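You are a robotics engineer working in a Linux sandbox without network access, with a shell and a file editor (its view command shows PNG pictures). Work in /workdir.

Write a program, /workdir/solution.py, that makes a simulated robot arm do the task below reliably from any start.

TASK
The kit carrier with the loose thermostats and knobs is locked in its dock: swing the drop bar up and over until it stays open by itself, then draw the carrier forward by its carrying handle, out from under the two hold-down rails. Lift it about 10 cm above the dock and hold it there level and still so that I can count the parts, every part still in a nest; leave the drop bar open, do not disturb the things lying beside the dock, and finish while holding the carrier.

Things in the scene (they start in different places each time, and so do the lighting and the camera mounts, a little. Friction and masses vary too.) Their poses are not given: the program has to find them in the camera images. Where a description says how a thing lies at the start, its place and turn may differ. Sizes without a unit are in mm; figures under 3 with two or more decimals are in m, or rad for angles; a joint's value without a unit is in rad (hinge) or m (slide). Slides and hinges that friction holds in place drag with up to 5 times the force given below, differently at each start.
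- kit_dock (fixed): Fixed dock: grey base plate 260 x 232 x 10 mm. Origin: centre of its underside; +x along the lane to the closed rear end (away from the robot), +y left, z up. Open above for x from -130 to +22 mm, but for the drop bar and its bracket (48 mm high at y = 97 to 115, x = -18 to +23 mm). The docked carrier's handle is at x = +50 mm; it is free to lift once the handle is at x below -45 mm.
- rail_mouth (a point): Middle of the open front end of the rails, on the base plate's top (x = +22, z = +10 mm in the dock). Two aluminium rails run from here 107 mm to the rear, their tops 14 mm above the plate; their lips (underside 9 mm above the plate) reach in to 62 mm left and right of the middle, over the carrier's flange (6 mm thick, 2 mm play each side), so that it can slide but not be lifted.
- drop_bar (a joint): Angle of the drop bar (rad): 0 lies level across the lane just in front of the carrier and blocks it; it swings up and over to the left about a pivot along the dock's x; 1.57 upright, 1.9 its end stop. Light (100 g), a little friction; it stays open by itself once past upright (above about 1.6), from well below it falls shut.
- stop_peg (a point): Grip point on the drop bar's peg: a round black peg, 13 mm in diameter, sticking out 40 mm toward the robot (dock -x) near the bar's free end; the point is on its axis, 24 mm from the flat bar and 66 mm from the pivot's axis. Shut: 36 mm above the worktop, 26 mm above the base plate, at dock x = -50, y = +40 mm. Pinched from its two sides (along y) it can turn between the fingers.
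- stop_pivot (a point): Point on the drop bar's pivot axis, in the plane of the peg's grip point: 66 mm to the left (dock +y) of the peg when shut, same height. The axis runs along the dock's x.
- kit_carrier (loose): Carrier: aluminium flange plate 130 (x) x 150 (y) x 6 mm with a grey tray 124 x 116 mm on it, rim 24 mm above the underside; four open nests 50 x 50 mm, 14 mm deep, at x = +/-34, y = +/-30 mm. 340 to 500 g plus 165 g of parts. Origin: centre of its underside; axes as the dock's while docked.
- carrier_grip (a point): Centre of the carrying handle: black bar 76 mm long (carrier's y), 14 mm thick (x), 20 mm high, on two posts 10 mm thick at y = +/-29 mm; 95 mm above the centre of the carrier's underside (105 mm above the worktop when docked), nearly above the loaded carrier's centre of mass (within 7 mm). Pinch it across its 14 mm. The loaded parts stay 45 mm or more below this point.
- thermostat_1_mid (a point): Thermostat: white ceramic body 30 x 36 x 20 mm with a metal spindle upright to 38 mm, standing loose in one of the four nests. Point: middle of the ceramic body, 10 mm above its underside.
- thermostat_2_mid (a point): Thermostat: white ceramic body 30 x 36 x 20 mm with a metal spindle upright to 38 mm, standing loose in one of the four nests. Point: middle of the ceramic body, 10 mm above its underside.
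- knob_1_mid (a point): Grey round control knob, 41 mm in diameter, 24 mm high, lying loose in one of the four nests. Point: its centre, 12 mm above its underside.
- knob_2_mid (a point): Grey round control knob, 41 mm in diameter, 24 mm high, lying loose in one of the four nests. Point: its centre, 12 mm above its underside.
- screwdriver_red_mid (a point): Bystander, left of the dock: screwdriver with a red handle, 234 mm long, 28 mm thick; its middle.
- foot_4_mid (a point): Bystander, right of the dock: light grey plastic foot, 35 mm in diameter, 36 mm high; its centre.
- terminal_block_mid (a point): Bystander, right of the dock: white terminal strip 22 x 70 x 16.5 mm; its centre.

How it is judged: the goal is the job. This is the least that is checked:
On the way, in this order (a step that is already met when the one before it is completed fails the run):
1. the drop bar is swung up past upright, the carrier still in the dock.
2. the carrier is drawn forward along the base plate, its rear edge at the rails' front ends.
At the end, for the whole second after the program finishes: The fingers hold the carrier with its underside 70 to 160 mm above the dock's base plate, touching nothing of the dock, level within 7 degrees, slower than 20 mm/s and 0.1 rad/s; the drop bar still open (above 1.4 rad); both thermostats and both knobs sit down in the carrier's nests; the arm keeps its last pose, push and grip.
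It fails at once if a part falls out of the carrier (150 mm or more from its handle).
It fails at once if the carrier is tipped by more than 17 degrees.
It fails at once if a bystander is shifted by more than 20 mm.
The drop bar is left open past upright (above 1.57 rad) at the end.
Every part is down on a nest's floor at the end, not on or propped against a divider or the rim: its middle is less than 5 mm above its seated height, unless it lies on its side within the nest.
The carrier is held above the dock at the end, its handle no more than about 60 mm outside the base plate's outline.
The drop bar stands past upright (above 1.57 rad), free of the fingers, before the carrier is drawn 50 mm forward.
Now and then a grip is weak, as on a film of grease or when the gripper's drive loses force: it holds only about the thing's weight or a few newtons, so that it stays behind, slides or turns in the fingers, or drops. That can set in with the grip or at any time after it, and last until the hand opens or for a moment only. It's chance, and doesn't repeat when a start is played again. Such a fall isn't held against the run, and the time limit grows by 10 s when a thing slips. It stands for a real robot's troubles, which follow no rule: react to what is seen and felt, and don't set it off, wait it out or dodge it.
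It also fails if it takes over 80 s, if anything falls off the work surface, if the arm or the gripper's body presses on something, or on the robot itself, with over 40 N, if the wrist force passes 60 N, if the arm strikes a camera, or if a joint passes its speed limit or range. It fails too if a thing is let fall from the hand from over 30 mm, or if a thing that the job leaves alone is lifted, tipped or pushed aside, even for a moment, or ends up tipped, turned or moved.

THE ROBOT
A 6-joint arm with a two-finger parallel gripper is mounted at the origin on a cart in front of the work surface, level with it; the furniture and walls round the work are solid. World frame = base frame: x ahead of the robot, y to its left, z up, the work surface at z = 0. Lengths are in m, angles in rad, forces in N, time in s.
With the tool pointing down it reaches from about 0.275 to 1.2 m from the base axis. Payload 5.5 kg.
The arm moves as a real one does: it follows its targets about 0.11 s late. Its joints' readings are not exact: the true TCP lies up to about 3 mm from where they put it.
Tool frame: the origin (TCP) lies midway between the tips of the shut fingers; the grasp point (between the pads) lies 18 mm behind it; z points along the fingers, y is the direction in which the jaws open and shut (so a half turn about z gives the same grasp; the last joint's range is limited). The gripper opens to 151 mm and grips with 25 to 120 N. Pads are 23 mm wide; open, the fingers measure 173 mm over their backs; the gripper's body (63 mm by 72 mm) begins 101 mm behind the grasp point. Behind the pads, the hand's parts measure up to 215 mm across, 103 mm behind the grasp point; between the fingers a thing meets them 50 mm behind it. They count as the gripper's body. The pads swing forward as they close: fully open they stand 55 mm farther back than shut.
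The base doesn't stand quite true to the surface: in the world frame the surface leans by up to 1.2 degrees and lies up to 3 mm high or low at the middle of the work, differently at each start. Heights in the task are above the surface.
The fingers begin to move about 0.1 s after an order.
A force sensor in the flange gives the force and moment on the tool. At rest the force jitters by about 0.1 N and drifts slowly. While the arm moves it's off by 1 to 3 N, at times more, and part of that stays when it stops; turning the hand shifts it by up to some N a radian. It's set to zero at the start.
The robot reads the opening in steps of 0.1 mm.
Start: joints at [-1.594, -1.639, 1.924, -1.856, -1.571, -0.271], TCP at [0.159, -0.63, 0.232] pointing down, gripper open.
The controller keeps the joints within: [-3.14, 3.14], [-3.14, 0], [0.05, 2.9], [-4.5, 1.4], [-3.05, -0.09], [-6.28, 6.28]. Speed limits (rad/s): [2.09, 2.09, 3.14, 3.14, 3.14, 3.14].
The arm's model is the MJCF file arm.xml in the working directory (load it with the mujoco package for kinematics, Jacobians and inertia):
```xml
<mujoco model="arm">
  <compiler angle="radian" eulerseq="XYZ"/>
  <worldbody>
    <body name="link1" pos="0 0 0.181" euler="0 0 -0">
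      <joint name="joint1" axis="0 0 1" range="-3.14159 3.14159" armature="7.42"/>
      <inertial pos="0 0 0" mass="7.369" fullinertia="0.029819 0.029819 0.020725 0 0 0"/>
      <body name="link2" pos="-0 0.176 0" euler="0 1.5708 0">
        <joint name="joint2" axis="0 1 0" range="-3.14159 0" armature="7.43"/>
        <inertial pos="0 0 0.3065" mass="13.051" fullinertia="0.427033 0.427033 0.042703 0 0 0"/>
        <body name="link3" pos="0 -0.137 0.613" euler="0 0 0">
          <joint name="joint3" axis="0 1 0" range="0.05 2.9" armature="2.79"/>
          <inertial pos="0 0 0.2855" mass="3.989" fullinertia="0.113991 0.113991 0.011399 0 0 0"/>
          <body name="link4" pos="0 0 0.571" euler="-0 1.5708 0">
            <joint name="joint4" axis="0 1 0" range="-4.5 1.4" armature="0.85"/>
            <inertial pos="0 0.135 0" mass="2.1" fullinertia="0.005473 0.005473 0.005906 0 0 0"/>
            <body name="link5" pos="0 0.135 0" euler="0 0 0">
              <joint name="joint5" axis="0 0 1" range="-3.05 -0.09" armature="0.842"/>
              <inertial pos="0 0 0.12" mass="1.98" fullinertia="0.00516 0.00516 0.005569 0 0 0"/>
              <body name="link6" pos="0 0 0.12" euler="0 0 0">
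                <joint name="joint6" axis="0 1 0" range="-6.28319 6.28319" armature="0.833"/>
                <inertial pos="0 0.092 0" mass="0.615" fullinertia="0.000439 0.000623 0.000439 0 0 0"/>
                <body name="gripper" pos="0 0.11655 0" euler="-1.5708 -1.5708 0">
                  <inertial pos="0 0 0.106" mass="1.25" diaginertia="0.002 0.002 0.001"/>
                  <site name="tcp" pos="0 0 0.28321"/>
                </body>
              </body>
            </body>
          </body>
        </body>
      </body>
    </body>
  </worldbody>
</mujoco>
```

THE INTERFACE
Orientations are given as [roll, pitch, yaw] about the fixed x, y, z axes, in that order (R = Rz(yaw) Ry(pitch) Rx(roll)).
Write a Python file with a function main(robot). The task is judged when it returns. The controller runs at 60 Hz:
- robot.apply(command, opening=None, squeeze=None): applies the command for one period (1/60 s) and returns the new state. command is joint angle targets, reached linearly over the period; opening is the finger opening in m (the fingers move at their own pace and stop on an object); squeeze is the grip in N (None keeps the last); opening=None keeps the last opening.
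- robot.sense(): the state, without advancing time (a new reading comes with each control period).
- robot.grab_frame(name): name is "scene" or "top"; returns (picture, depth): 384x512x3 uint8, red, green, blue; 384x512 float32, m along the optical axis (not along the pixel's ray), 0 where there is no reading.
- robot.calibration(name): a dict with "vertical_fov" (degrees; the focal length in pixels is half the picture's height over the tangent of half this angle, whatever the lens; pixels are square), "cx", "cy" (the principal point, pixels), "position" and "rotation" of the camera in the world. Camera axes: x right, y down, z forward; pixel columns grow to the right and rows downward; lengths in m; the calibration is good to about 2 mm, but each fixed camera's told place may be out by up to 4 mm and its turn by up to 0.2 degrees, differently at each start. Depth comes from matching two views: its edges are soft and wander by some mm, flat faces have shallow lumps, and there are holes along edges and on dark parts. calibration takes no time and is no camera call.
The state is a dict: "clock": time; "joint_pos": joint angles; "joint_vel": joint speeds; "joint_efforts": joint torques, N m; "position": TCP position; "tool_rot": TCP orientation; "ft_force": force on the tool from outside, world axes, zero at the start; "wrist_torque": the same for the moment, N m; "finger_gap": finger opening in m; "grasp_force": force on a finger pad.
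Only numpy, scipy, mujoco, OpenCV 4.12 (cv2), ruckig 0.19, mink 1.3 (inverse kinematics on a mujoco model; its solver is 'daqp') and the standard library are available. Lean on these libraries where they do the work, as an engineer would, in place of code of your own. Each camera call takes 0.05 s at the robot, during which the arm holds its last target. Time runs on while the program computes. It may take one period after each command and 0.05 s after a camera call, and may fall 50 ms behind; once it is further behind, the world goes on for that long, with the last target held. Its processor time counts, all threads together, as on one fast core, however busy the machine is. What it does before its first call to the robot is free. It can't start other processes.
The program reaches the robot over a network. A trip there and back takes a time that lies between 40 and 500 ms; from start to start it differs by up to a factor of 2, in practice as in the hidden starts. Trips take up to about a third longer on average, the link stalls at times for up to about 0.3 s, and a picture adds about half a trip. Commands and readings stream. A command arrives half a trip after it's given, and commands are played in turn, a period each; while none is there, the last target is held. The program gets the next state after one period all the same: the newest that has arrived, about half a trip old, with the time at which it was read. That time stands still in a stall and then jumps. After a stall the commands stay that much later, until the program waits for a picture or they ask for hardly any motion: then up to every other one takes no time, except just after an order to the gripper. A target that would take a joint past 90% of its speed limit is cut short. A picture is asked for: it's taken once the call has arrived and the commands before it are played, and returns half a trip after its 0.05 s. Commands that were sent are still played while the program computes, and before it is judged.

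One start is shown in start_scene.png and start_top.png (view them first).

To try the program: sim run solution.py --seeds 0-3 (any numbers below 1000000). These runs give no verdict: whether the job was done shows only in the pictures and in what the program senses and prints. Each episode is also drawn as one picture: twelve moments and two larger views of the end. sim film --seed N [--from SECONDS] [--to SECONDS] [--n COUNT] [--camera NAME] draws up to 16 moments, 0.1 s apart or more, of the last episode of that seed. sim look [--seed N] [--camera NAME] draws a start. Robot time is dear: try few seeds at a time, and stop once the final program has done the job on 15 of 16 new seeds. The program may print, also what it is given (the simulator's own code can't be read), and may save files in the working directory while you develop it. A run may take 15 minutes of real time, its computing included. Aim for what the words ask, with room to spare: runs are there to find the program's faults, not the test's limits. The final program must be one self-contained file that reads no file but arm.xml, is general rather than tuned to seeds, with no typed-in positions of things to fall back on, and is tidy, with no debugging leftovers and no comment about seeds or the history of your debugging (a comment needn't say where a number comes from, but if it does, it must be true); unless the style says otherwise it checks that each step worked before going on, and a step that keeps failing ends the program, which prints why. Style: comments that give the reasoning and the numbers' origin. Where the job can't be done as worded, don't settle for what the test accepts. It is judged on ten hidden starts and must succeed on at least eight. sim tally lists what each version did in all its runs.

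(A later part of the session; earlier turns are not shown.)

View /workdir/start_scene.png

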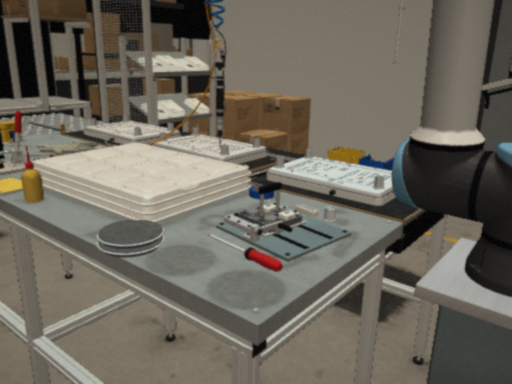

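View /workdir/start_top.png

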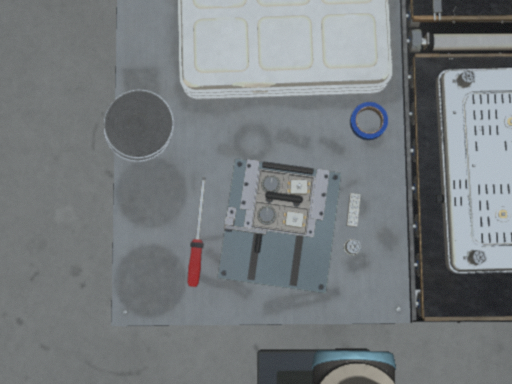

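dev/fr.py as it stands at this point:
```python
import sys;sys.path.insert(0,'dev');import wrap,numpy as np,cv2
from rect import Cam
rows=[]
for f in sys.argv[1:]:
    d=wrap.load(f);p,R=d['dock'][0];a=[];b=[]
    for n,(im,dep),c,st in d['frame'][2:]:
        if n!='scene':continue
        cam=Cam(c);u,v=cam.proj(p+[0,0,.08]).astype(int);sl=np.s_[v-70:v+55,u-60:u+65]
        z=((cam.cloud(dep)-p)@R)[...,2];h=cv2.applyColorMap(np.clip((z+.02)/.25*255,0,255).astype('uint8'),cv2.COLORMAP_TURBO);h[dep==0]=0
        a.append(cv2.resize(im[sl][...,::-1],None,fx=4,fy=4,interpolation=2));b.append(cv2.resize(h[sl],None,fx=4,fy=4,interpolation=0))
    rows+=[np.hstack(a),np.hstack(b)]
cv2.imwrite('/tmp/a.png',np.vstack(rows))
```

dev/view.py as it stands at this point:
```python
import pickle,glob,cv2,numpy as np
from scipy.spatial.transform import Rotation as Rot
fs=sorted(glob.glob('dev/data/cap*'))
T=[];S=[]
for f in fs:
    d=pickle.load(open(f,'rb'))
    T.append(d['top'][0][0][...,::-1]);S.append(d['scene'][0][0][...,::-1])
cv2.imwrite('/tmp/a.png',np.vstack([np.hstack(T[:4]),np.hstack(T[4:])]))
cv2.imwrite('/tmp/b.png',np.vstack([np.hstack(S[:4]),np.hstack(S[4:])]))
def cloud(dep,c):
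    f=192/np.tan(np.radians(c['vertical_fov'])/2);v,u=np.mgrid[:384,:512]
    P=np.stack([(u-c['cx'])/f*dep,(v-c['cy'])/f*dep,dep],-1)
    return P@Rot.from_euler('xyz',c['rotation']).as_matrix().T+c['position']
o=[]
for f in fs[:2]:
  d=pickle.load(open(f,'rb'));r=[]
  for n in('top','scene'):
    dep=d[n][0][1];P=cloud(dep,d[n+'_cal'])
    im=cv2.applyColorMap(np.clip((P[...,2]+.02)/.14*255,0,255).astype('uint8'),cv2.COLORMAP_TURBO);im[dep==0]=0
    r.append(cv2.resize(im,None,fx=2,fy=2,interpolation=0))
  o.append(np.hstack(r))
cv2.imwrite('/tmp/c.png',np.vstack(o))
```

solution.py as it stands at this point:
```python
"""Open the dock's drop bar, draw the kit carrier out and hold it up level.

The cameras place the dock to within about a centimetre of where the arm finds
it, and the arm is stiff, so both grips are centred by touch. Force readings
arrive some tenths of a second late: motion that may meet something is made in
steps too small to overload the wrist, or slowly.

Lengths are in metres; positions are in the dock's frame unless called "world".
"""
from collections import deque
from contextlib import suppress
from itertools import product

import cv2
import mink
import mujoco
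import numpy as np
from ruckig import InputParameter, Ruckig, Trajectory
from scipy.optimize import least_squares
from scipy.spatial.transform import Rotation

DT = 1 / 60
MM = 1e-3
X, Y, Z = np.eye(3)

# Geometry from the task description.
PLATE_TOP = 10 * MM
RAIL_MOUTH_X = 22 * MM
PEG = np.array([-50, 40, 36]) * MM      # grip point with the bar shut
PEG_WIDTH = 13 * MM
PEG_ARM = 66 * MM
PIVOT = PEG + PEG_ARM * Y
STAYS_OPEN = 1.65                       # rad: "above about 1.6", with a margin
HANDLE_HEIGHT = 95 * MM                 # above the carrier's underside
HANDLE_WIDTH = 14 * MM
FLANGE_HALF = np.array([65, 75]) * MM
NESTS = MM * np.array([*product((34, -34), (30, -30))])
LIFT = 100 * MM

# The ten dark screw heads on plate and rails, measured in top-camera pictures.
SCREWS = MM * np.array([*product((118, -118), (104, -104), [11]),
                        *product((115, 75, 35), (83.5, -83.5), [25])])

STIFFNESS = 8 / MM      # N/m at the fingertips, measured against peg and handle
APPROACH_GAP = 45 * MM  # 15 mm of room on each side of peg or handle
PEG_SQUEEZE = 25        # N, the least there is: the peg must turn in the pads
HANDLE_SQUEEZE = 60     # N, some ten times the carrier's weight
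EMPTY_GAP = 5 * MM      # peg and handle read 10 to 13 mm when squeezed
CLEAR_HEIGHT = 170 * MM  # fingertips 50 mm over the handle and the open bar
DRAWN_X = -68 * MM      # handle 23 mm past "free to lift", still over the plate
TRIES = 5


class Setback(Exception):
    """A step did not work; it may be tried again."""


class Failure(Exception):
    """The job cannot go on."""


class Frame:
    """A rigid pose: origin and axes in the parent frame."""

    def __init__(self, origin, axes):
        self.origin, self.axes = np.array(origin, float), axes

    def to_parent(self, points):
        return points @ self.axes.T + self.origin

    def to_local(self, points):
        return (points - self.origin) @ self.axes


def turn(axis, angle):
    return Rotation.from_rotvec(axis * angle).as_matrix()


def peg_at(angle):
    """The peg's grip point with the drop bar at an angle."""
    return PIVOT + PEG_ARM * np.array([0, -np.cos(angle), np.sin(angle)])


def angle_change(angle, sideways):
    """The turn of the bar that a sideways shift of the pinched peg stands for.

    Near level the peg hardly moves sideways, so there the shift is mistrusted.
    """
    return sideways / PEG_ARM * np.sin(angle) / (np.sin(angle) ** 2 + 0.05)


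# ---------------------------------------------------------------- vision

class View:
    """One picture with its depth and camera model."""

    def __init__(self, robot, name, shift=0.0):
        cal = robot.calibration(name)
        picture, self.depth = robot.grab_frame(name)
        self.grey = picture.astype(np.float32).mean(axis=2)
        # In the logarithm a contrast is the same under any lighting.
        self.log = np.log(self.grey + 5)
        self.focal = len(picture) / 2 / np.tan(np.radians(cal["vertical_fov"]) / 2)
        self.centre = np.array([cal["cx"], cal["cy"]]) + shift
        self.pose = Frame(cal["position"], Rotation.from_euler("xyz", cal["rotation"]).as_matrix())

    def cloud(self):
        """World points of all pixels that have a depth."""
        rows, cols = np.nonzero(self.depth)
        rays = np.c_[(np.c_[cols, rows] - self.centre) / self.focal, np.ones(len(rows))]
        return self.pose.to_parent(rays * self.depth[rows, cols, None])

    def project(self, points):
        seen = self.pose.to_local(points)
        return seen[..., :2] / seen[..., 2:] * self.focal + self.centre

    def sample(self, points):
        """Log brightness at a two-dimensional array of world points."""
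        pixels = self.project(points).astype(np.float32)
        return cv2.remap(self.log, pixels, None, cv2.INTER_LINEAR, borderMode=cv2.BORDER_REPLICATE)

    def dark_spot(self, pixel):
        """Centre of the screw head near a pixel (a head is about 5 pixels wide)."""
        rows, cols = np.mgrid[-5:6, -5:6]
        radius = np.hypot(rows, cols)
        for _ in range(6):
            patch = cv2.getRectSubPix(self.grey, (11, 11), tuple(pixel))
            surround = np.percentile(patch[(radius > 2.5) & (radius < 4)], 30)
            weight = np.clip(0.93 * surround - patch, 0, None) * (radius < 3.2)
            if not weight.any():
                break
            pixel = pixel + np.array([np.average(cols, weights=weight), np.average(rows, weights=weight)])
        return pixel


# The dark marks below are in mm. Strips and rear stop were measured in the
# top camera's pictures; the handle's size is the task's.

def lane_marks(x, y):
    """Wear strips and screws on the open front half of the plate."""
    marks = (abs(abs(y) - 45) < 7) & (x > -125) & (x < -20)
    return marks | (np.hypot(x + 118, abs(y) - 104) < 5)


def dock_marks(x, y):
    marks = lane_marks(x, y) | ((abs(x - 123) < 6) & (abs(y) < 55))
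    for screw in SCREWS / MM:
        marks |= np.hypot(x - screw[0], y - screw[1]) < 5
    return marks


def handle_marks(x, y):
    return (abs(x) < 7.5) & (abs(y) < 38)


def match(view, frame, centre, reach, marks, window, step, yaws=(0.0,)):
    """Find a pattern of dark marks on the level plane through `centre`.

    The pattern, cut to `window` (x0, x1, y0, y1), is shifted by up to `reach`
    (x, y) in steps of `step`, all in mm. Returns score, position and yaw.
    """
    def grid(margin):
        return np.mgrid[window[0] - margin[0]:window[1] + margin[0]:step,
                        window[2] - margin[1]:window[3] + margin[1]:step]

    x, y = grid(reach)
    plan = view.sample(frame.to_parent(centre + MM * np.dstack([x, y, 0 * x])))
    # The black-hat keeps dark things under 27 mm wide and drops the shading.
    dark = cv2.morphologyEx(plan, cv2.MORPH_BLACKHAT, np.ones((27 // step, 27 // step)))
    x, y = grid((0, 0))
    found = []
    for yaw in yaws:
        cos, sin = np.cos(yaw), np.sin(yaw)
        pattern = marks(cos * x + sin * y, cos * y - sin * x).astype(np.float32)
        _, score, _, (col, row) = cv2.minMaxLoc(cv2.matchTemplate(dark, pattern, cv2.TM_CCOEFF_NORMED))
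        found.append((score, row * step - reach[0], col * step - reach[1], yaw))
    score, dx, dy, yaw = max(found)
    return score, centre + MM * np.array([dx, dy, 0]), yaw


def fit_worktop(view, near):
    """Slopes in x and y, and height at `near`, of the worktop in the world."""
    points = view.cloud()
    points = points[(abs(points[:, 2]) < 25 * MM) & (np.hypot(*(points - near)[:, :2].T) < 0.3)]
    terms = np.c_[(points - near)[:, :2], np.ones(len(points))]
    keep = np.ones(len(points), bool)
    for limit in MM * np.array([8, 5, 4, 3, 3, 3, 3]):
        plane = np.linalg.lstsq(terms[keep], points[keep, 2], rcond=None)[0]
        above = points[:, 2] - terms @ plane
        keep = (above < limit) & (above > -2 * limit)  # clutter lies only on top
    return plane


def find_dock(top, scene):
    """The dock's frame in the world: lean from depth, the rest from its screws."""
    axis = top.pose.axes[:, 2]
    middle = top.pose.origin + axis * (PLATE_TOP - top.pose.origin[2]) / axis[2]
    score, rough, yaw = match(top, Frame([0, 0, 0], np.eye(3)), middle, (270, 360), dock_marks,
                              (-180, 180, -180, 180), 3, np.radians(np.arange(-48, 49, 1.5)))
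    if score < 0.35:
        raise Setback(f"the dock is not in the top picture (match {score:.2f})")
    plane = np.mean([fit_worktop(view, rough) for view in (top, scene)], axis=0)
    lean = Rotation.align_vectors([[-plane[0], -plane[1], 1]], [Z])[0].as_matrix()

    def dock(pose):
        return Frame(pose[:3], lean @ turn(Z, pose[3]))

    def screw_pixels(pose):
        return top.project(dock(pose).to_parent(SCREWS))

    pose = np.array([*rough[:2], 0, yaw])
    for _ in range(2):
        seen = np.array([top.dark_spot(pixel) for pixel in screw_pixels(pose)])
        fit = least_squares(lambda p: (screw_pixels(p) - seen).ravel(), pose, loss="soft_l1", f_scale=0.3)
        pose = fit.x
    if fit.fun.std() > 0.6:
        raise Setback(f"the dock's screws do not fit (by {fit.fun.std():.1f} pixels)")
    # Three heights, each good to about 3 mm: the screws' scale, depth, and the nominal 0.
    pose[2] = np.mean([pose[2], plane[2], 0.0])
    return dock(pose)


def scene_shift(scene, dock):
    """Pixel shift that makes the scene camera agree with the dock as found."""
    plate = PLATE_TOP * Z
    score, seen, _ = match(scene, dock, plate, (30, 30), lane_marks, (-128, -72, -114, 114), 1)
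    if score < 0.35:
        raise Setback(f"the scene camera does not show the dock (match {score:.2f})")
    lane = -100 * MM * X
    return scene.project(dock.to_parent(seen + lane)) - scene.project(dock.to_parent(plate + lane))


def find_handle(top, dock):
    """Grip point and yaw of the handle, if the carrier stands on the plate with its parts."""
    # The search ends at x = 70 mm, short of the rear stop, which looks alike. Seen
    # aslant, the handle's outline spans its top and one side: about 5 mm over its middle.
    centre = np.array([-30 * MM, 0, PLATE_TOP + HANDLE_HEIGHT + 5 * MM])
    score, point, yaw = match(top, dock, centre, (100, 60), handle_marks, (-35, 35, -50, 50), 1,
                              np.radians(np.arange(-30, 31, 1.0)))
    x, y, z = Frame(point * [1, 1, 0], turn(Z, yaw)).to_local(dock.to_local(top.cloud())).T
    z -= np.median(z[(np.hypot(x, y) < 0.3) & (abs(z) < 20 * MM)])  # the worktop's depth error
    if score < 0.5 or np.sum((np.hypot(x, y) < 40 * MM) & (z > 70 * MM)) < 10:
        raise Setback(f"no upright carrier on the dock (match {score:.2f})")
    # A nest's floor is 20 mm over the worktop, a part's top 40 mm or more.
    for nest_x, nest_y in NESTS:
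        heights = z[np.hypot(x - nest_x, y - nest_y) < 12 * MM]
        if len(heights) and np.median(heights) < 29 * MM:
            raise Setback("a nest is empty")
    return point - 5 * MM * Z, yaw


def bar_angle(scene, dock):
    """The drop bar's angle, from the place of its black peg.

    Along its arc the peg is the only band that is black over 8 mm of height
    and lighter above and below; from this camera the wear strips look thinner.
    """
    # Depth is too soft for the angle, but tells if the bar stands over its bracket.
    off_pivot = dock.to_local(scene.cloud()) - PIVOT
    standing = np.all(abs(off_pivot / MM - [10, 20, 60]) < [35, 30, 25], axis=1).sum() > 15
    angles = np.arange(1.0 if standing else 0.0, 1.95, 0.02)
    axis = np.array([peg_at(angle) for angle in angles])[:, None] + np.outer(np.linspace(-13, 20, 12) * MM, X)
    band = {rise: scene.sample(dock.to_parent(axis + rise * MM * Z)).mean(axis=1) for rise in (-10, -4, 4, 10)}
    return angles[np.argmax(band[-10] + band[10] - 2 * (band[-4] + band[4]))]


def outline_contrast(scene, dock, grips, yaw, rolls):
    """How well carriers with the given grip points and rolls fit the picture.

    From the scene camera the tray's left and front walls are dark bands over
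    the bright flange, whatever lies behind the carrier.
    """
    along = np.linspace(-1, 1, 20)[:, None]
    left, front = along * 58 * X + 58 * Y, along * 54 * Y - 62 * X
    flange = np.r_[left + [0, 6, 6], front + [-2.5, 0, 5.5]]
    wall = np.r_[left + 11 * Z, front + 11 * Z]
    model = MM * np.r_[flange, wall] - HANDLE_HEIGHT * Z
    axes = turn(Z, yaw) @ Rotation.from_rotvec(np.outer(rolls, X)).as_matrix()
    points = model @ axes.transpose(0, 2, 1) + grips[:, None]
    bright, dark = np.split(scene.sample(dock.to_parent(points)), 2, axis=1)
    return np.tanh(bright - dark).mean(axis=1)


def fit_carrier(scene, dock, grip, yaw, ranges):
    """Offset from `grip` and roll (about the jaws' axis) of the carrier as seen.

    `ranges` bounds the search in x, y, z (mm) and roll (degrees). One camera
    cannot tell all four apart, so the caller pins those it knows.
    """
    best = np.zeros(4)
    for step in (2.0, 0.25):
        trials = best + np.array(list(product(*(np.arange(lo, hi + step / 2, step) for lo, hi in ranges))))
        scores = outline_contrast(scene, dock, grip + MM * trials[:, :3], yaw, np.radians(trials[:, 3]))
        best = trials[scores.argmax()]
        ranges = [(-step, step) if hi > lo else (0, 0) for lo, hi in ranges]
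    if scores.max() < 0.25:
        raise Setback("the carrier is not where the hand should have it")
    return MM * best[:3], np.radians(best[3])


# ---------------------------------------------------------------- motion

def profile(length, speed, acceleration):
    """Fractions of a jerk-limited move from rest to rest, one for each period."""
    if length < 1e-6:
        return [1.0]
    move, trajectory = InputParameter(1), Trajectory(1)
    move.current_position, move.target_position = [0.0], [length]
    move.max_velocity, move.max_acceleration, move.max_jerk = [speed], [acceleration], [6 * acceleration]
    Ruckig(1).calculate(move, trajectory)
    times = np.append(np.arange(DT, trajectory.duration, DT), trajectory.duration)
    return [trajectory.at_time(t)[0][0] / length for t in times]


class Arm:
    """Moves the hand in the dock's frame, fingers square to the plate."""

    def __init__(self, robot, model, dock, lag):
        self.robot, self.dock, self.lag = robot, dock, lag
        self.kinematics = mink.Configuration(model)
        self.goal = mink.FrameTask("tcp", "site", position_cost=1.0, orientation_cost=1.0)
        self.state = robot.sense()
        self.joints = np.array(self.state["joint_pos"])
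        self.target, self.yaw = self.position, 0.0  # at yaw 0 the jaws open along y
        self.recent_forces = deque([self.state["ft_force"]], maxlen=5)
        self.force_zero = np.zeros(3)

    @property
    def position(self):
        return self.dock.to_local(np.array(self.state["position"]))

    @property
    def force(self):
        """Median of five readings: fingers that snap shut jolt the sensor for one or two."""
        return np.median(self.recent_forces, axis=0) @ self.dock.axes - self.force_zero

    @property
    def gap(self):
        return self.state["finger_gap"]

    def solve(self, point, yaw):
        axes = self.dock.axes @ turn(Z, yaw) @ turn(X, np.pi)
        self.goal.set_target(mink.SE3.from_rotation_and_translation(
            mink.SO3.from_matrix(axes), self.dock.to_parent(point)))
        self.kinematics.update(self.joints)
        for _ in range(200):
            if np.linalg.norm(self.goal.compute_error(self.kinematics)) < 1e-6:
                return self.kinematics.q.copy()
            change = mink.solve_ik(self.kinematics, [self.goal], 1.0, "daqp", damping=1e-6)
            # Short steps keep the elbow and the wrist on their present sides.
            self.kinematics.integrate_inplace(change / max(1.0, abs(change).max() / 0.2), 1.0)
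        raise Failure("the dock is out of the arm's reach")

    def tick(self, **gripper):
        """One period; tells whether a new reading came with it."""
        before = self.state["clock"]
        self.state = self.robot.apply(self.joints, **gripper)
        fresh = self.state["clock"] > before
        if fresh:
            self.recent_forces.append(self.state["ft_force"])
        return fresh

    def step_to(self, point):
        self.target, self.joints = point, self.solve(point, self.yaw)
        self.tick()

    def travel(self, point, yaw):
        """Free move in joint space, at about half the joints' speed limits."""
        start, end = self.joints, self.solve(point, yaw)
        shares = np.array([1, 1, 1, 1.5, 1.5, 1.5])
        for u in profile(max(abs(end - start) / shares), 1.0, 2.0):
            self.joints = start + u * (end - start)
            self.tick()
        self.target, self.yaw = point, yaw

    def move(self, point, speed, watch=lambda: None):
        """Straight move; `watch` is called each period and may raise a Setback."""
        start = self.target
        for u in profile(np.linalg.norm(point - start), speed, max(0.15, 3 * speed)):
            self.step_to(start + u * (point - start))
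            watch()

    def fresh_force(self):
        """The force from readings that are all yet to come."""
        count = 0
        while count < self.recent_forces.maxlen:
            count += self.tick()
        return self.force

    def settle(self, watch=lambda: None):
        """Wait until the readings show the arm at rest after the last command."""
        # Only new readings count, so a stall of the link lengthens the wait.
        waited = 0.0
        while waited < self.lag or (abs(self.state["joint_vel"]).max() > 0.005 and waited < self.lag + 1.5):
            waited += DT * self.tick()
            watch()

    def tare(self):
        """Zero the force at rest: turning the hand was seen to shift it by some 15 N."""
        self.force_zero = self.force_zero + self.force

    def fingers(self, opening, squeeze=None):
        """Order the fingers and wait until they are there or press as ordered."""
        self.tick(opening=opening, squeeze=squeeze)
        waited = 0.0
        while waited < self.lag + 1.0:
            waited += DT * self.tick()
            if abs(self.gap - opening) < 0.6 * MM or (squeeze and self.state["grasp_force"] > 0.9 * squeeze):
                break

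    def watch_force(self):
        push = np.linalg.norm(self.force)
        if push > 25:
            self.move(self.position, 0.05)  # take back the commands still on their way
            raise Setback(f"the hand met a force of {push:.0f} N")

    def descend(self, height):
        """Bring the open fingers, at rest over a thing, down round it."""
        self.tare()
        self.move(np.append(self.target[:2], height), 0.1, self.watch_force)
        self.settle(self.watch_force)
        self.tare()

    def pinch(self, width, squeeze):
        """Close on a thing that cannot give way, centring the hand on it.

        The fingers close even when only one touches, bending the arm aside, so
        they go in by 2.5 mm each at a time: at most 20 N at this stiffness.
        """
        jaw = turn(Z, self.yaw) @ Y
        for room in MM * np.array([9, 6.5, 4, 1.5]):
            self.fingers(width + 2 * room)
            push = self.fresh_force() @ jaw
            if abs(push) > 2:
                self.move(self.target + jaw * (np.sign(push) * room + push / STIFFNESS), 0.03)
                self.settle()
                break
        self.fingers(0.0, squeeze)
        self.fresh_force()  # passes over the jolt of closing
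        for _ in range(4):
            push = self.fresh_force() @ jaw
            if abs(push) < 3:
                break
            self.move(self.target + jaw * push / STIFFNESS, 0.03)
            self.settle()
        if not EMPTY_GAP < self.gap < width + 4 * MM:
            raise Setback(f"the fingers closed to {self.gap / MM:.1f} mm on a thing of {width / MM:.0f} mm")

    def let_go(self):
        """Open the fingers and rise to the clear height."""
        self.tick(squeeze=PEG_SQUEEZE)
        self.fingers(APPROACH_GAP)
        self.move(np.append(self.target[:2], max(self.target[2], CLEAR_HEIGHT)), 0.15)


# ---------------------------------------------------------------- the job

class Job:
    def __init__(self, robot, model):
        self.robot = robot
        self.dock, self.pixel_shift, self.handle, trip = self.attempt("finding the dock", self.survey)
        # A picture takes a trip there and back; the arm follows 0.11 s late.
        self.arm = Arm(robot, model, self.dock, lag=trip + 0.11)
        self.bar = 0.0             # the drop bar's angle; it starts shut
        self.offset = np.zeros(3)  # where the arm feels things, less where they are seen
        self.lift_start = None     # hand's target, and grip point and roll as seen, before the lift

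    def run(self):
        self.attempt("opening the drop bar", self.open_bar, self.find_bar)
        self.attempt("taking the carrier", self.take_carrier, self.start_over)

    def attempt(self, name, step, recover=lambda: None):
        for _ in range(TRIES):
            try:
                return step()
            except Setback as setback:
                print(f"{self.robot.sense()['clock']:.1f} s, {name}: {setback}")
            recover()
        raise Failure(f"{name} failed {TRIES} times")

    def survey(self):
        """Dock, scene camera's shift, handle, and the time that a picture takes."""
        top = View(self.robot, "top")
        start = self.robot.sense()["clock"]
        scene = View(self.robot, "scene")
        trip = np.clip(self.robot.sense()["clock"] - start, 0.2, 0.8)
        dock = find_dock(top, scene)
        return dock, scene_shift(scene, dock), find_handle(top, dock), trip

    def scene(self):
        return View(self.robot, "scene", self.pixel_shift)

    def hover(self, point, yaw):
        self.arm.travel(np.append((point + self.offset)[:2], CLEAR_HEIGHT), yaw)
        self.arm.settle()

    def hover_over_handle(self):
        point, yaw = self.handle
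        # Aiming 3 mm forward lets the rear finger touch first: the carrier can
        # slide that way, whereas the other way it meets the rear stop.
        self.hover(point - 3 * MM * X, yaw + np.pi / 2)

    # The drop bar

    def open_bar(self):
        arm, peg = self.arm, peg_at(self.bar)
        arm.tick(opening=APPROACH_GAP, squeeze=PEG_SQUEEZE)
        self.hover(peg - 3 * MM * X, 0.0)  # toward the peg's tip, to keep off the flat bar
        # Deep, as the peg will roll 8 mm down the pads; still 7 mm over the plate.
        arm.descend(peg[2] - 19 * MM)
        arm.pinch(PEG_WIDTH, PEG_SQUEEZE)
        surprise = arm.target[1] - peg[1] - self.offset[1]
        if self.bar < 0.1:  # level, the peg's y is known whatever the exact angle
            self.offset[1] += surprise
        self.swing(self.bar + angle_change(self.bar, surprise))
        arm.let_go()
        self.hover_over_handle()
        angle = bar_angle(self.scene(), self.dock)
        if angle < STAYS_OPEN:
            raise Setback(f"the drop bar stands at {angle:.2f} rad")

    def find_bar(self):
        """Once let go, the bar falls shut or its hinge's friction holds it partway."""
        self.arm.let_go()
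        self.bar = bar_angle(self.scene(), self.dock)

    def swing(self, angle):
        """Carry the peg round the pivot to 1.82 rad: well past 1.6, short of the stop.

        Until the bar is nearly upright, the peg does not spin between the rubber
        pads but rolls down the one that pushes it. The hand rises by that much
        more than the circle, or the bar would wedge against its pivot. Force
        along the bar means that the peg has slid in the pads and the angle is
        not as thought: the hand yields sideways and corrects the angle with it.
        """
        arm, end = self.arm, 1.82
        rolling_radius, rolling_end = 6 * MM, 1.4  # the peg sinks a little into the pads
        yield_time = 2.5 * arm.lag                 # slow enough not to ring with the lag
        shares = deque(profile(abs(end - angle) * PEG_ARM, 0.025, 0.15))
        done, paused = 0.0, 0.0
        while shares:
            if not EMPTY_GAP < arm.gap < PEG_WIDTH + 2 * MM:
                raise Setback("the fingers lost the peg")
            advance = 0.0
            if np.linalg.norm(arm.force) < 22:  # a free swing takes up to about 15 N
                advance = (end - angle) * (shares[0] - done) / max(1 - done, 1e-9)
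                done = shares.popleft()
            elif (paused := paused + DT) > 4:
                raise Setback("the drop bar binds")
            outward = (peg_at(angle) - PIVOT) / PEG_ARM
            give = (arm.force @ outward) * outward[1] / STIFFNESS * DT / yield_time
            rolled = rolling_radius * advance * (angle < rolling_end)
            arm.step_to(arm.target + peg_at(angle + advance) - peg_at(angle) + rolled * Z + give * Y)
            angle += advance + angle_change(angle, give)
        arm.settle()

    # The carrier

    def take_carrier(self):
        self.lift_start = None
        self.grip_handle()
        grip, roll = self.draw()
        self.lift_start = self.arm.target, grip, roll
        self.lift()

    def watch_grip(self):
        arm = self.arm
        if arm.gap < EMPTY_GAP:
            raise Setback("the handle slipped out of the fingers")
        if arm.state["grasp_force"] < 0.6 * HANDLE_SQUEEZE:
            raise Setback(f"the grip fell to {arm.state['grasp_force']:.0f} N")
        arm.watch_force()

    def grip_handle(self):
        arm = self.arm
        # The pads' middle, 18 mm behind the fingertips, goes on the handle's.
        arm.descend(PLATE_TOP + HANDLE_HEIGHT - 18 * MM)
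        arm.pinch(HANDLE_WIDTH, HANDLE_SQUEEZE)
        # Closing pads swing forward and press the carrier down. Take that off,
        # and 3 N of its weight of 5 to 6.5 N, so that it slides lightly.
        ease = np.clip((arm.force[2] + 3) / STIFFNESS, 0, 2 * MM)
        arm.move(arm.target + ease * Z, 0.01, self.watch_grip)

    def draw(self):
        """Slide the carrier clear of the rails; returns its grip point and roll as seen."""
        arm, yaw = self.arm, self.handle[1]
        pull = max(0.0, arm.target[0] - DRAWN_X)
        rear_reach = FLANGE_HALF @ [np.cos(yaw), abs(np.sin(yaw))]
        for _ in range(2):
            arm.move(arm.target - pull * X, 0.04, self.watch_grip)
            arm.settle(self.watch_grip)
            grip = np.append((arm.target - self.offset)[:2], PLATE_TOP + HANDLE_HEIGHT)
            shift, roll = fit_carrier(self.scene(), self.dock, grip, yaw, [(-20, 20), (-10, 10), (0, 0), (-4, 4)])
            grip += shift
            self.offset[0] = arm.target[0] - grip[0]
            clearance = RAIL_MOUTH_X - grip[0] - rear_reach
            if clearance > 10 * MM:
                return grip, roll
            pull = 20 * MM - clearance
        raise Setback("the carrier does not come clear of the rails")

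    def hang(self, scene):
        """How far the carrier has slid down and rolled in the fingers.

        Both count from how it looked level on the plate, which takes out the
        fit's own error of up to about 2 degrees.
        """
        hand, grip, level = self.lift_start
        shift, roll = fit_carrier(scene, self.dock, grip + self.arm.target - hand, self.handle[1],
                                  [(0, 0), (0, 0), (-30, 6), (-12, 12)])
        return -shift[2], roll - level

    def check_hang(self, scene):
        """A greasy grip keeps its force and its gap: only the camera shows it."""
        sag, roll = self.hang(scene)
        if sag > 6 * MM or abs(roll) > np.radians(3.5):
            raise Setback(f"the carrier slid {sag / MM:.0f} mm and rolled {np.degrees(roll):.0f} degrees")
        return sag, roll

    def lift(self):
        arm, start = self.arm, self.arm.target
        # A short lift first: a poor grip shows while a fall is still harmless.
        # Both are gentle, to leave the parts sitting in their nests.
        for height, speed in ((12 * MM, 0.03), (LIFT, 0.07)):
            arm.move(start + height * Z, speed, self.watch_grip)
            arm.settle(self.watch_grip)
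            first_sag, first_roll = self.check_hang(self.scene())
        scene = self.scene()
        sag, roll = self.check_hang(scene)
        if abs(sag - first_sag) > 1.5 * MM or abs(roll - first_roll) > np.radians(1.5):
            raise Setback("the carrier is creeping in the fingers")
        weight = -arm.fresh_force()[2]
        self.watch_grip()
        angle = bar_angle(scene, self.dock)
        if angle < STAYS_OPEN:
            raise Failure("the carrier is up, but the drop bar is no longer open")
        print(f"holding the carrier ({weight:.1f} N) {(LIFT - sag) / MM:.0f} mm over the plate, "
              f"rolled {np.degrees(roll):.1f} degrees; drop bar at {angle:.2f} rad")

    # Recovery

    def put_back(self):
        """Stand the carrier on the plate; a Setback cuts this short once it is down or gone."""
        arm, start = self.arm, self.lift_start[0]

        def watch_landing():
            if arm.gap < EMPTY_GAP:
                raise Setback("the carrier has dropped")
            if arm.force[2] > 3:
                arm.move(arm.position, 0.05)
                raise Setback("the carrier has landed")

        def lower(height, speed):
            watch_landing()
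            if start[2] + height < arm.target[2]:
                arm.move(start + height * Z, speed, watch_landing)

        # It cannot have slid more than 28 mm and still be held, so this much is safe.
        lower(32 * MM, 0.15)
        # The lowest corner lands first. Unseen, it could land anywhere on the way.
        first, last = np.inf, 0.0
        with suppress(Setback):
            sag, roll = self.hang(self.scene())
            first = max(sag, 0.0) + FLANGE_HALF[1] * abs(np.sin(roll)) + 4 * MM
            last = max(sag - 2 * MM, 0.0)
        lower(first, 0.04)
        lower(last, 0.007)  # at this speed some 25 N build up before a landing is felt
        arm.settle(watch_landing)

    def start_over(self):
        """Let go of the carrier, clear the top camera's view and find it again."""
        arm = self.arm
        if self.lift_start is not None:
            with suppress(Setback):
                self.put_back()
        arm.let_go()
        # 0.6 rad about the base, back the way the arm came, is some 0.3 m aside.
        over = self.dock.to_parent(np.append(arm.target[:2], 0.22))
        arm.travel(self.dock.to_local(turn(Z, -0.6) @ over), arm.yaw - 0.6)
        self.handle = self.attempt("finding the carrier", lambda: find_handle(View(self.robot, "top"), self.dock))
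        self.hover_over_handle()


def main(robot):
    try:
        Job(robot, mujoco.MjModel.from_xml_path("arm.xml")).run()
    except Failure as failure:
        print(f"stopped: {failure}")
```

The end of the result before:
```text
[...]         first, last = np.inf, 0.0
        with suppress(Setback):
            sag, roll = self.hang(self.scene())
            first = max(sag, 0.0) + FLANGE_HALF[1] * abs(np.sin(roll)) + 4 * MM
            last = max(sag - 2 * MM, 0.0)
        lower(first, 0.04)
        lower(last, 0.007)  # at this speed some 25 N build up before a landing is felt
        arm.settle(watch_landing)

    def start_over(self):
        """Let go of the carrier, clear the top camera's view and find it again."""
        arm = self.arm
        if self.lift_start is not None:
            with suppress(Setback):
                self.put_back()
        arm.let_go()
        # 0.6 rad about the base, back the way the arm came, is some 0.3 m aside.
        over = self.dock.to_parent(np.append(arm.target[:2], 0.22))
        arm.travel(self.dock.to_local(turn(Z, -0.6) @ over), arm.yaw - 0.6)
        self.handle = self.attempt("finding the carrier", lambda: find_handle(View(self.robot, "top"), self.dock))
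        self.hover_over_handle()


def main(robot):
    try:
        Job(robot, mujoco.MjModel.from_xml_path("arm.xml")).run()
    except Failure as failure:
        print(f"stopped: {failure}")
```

```bash
cd /workdir; python - <<'E'
s=open('solution.py').read()
def rep(a,b):
    global s
    assert s.count(a)==1,(s.count(a),a);s=s.replace(a,b)
rep('''        # Closing pads swing forward and press the carrier down. Take that off,
        # and 3 N of its weight of 5 to 6.5 N, so that it slides lightly.
        ease = np.clip((arm.force[2] + 3) / STIFFNESS, 0, 2 * MM)
''','''        # Closing pads swing forward and press the carrier down. Take most of that
        # off, so that it slides on the plate under about its own weight.
        ease = np.clip(0.8 * arm.force[2] / STIFFNESS, 0, 2 * MM)
''')
rep('''which looks alike. Seen
    # aslant, the handle's outline spans its top and one side: about 5 mm over its middle.
''','''which looks alike.
''')
rep("HANDLE_HEIGHT + 5 * MM])","HANDLE_HEIGHT])")
rep("return point - 5 * MM * Z, yaw","return point, yaw")
rep("Close on a thing that cannot give way, centring the hand on it.","Close on peg or handle, centring the hand on it by touch.")
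rep("    along = np.linspace(-1, 1, 20)[:, None]\n","    # In mm: the feet of the two walls of the 124 x 116 tray, then rows on flange and wall.\n    along = np.linspace(-1, 1, 20)[:, None]\n")
rep("Three heights, each good to about 3 mm:","Three heights, each some mm off:")
rep("for height, speed in ((12 * MM, 0.03), (LIFT, 0.07)):","for height, speed in ((12 * MM, 0.03), (LIFT, 0.07)):")
rep("        scene = self.scene()\n        sag, roll = self.check_hang(scene)","        scene = self.scene()  # a second look at full height shows whether it hangs still\n        sag, roll = self.check_hang(scene)")
open('solution.py','w').write(s)
E
sim run solution.py --seeds 200-207
```

```text
seed 200: ran (35.4 s, 0.29 s of it while the program computed)
  peaks (forces smoothed over 0.04 s; joint_speed as a share of its limit): {'wrist_N': 18.05, 'joint_speed': 0.48}
  printed:
    holding the carrier (6.7 N) 99 mm over the plate, rolled 0.0 degrees; drop bar at 1.82 rad
seed 201: ran (34.42 s, 0.31 s of it while the program computed)
  peaks (forces smoothed over 0.04 s; joint_speed as a share of its limit): {'wrist_N': 16.28, 'joint_speed': 0.48}
  printed:
    holding the carrier (6.7 N) 98 mm over the plate, rolled 0.0 degrees; drop bar at 1.82 rad
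seed 202: ran (32.71 s, 0.33 s of it while the program computed)
  peaks (forces smoothed over 0.04 s; joint_speed as a share of its limit): {'wrist_N': 14.93, 'joint_speed': 0.48}
  printed:
    holding the carrier (6.1 N) 99 mm over the plate, rolled 0.0 degrees; drop bar at 1.84 rad
seed 203: ran (36.63 s, 0.33 s of it while the program computed)
  peaks (forces smoothed over 0.04 s; joint_speed as a share of its limit): {'wrist_N': 23.33, 'joint_speed': 0.48}
  printed:
    holding the carrier (6.2 N) 98 mm over the plate, rolled -0.8 degrees; drop bar at 1.82 rad
seed 204: ran (32.64 s, 0.29 s of it while the program computed)
  peaks (forces smoothed over 0.04 s; joint_speed as a share of its limit): {'wrist_N': 18.36, 'joint_speed': 0.48}
  printed:
    holding the carrier (7.2 N) 99 mm over the plate, rolled -0.3 degrees; drop bar at 1.84 rad
seed 205: ran (33.28 s, 0.29 s of it while the program computed)
  peaks (forces smoothed over 0.04 s; joint_speed as a share of its limit): {'wrist_N': 16.45, 'joint_speed': 0.48}
  printed:
    holding the carrier (6.2 N) 99 mm over the plate, rolled 0.2 degrees; drop bar at 1.84 rad
seed 206: ran (35.33 s, 0.28 s of it while the program computed)
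  peaks (forces smoothed over 0.04 s; joint_speed as a share of its limit): {'wrist_N': 21.32, 'joint_speed': 0.48}
  printed:
    holding the carrier (7.2 N) 98 mm over the plate, rolled 0.2 degrees; drop bar at 1.80 rad
seed 207: ran (37.06 s, 0.33 s of it while the program computed)
  peaks (forces smoothed over 0.04 s; joint_speed as a share of its limit): {'wrist_N': 17.85, 'joint_speed': 0.48}
  printed:
    holding the carrier (6.8 N) 99 mm over the plate, rolled -0.3 degrees; drop bar at 1.82 rad
seed 200 drawn, picture: /workdir/pics/film_37_200.png
seed 201 drawn, picture: /workdir/pics/film_37_201.png
seed 202 drawn, picture: /workdir/pics/film_37_202.png
seed 203 drawn, picture: /workdir/pics/film_37_203.png
seed 204 drawn, picture: /workdir/pics/film_37_204.png
seed 205 drawn, picture: /workdir/pics/film_37_205.png
seed 206 drawn, picture: /workdir/pics/film_37_206.png
seed 207 drawn, picture: /workdir/pics/film_37_207.png
8 run
```

```bash
cd /workdir; sim run solution.py --seeds 208-215
```

```text
seed 208: ran (33.87 s, 0.3 s of it while the program computed)
  peaks (forces smoothed over 0.04 s; joint_speed as a share of its limit): {'wrist_N': 18.0, 'joint_speed': 0.48}
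  printed:
    holding the carrier (6.0 N) 99 mm over the plate, rolled 0.3 degrees; drop bar at 1.80 rad
seed 209: ran (35.33 s, 0.32 s of it while the program computed)
  peaks (forces smoothed over 0.04 s; joint_speed as a share of its limit): {'wrist_N': 20.7, 'joint_speed': 0.48}
  printed:
    holding the carrier (6.9 N) 100 mm over the plate, rolled -1.0 degrees; drop bar at 1.82 rad
seed 210: ran (56.27 s, 0.31 s of it while the program computed)
  peaks (forces smoothed over 0.04 s; joint_speed as a share of its limit): {'wrist_N': 15.38, 'joint_speed': 0.48}
  printed:
    27.1 s, taking the carrier: the grip fell to 36 N
    39.1 s, taking the carrier: the grip fell to 36 N
    holding the carrier (5.7 N) 100 mm over the plate, rolled 0.2 degrees; drop bar at 1.82 rad
seed 211: ran (32.3 s, 0.33 s of it while the program computed)
  peaks (forces smoothed over 0.04 s; joint_speed as a share of its limit): {'wrist_N': 13.82, 'joint_speed': 0.48}
  printed:
    holding the carrier (6.8 N) 99 mm over the plate, rolled 0.8 degrees; drop bar at 1.82 rad
seed 212: ran (37.21 s, 0.27 s of it while the program computed)
  peaks (forces smoothed over 0.04 s; joint_speed as a share of its limit): {'wrist_N': 16.71, 'joint_speed': 0.48}
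  printed:
    holding the carrier (5.5 N) 100 mm over the plate, rolled -0.3 degrees; drop bar at 1.82 rad
seed 213: ran (36.63 s, 0.32 s of it while the program computed)
  peaks (forces smoothed over 0.04 s; joint_speed as a share of its limit): {'wrist_N': 23.69, 'joint_speed': 0.48}
  printed:
    holding the carrier (6.5 N) 98 mm over the plate, rolled -0.3 degrees; drop bar at 1.80 rad
seed 214: ran (34.34 s, 0.28 s of it while the program computed)
  peaks (forces smoothed over 0.04 s; joint_speed as a share of its limit): {'wrist_N': 17.2, 'joint_speed': 0.48}
  printed:
    holding the carrier (6.7 N) 99 mm over the plate, rolled 1.2 degrees; drop bar at 1.82 rad
seed 215: ran (36.64 s, 0.28 s of it while the program computed)
  peaks (forces smoothed over 0.04 s; joint_speed as a share of its limit): {'wrist_N': 15.8, 'joint_speed': 0.48}
  printed:
    holding the carrier (7.3 N) 98 mm over the plate, rolled 2.0 degrees; drop bar at 1.80 rad
seed 208 drawn, picture: /workdir/pics/film_45_208.png
seed 209 drawn, picture: /workdir/pics/film_45_209.png
seed 210 drawn, picture: /workdir/pics/film_45_210.png
seed 211 drawn, picture: /workdir/pics/film_45_211.png
seed 212 drawn, picture: /workdir/pics/film_45_212.png
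seed 213 drawn, picture: /workdir/pics/film_45_213.png
seed 214 drawn, picture: /workdir/pics/film_45_214.png
seed 215 drawn, picture: /workdir/pics/film_45_215.png
8 run
```

```bash
cd /workdir; python - <<'E'
import cv2,glob,numpy as np
fs=sorted(glob.glob('pics/film_*_2[01][0-9].png'),key=lambda f:f[-7:])
A=[];B=[]
for f in fs:
    im=cv2.imread(f);a=cv2.resize(im[825:1015,800:1020],None,fx=2.3,fy=2.3,interpolation=cv2.INTER_CUBIC);cv2.putText(a,f[-7:-4],(5,25),0,.9,(0,255,255),2);A.append(a)
    s=cv2.resize(im[90:170,90:220],(260,160),interpolation=2);e=cv2.resize(im[675+180:675+340,600+180:600+440],(260,160));B.append(np.hstack([s,e]))
g=lambda A:np.vstack([np.hstack(A[i:i+4]) for i in range(0,16,4)])
cv2.imwrite('/tmp/a.png',g(A));cv2.imwrite('/tmp/b.png',g(B))
E
sim tally solution.py
```

View /tmp/a.png

View /tmp/b.png

```text
version 1, dev/capture.py: 8 runs, on seeds 0-7; peak wrist force 0 N, highest fall 0 mm, largest shift of a thing to be left alone 0 mm
version 2, dev/r1.py: 5 runs, on seeds 0-1; peak wrist force 61 N, highest fall 0 mm, largest shift of a thing to be left alone 0 mm
version 3, dev/r2.py: 6 runs, on seeds 2-7; peak wrist force 34 N, highest fall 1 mm, largest shift of a thing to be left alone 0 mm
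version 4, dev/r3.py: 1 runs, on seeds 8; peak wrist force 58 N, highest fall 0 mm, largest shift of a thing to be left alone 0 mm
version 5, dev/r3.py: 1 runs, on seeds 8; peak wrist force 27 N, highest fall 3 mm, largest shift of a thing to be left alone 0 mm
version 6, solution.py: 8 runs, on seeds 100-107; peak wrist force 19 N, highest fall 0 mm, largest shift of a thing to be left alone 0 mm
version 7, solution.py as it stands: 16 runs, on seeds 200-215; peak wrist force 24 N, highest fall 0 mm, largest shift of a thing to be left alone 0 mm
```

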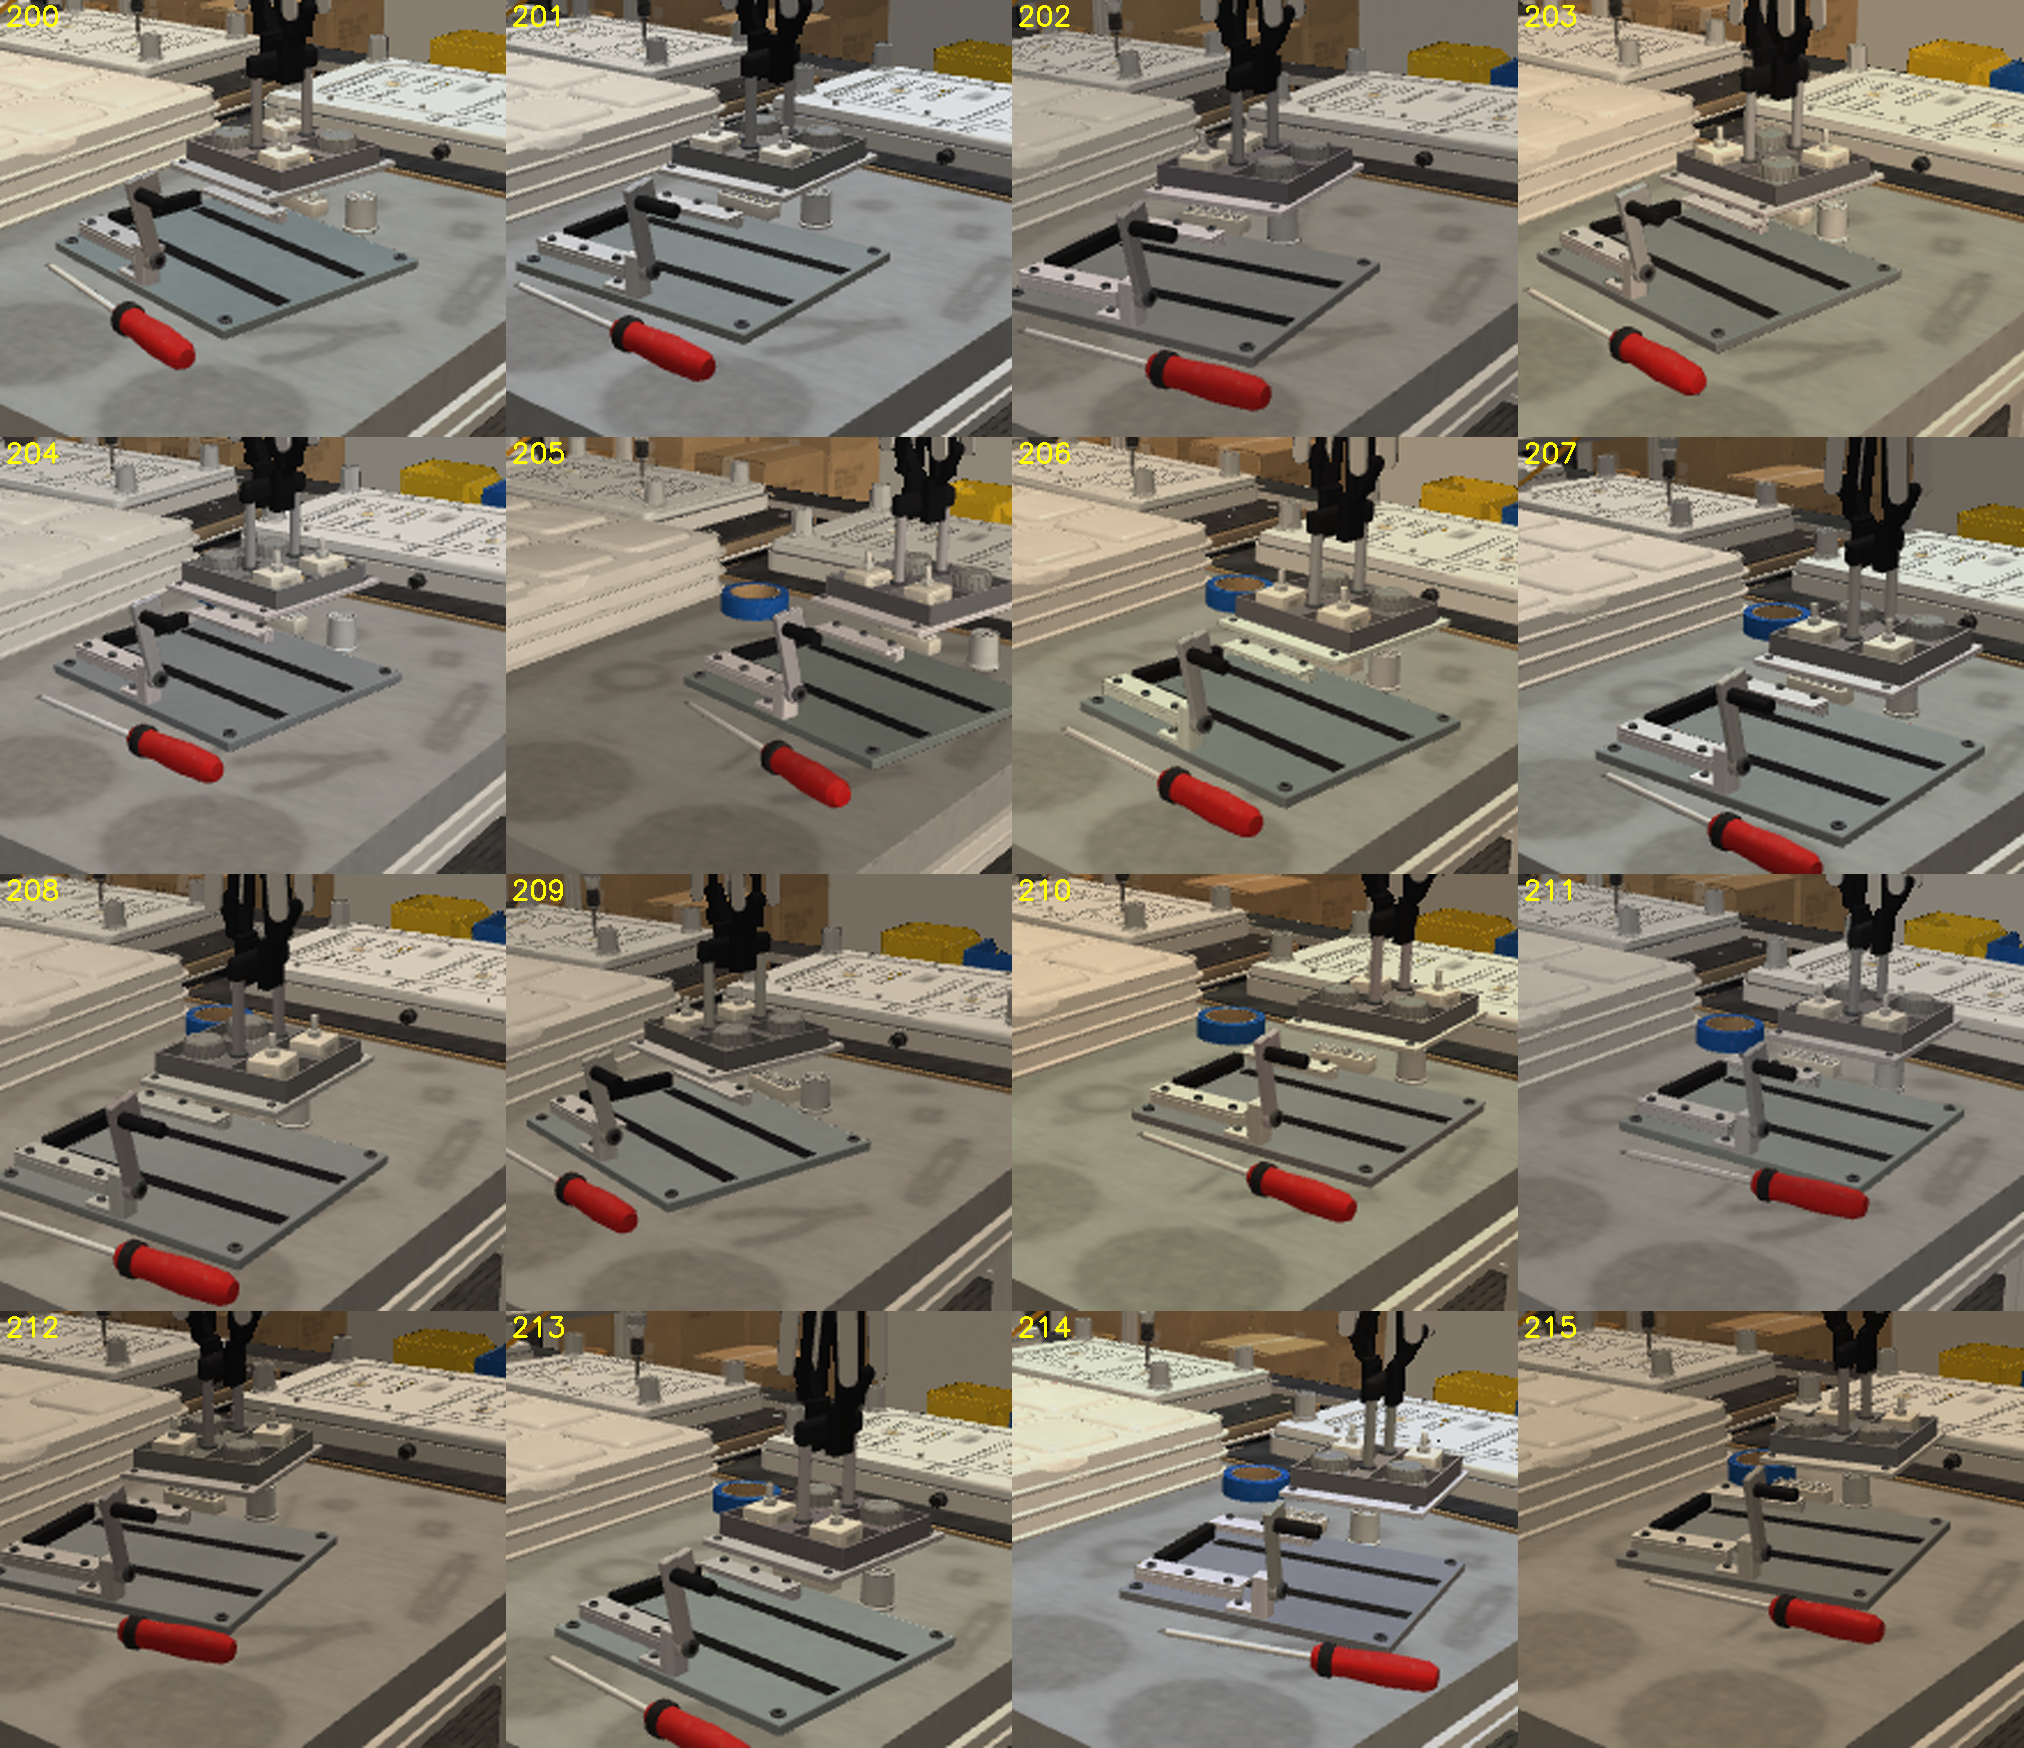

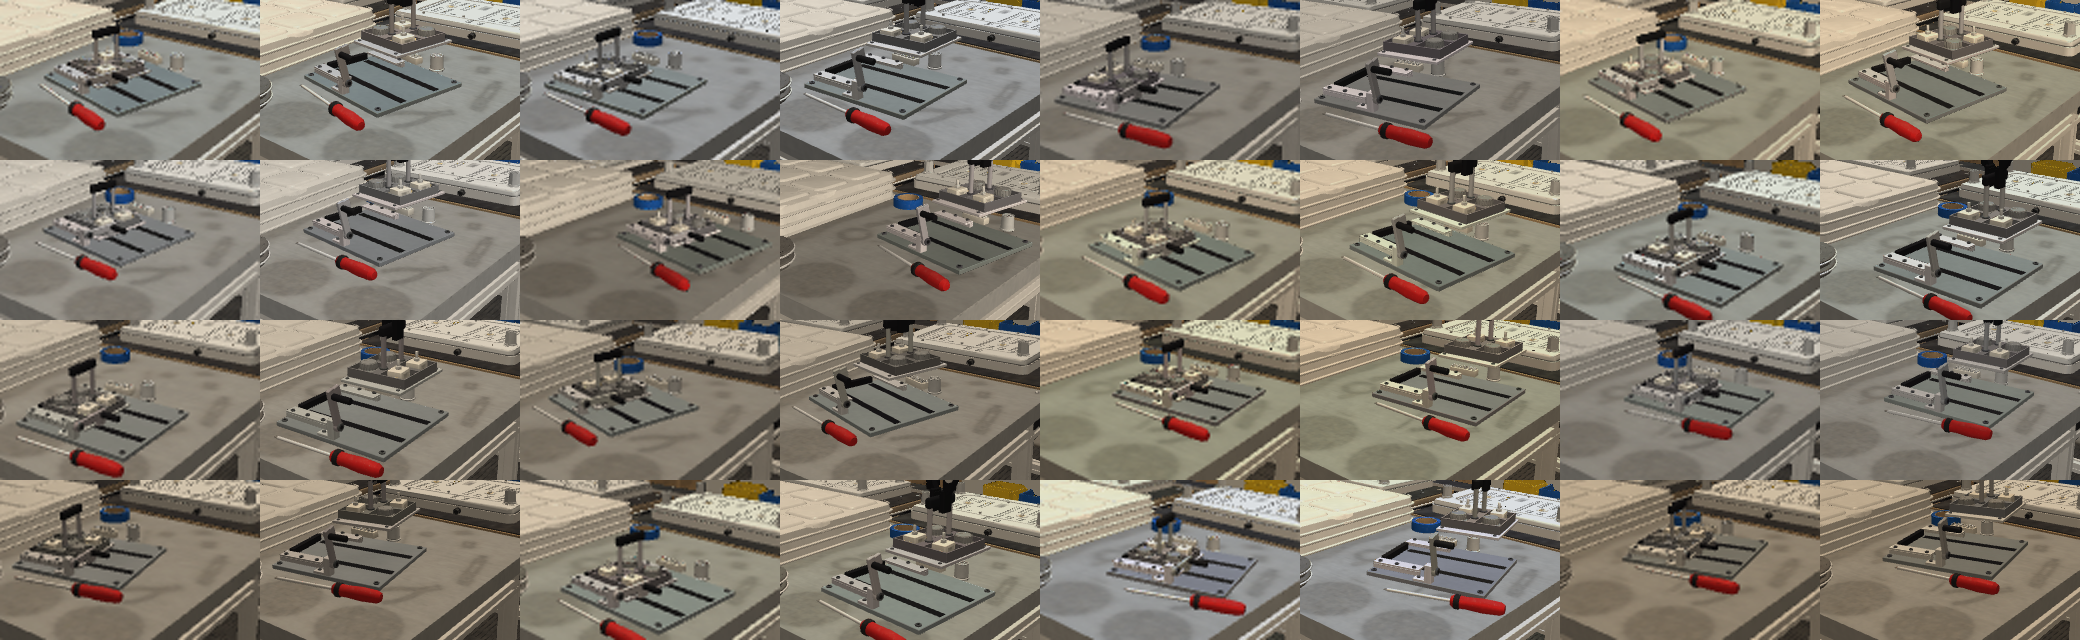

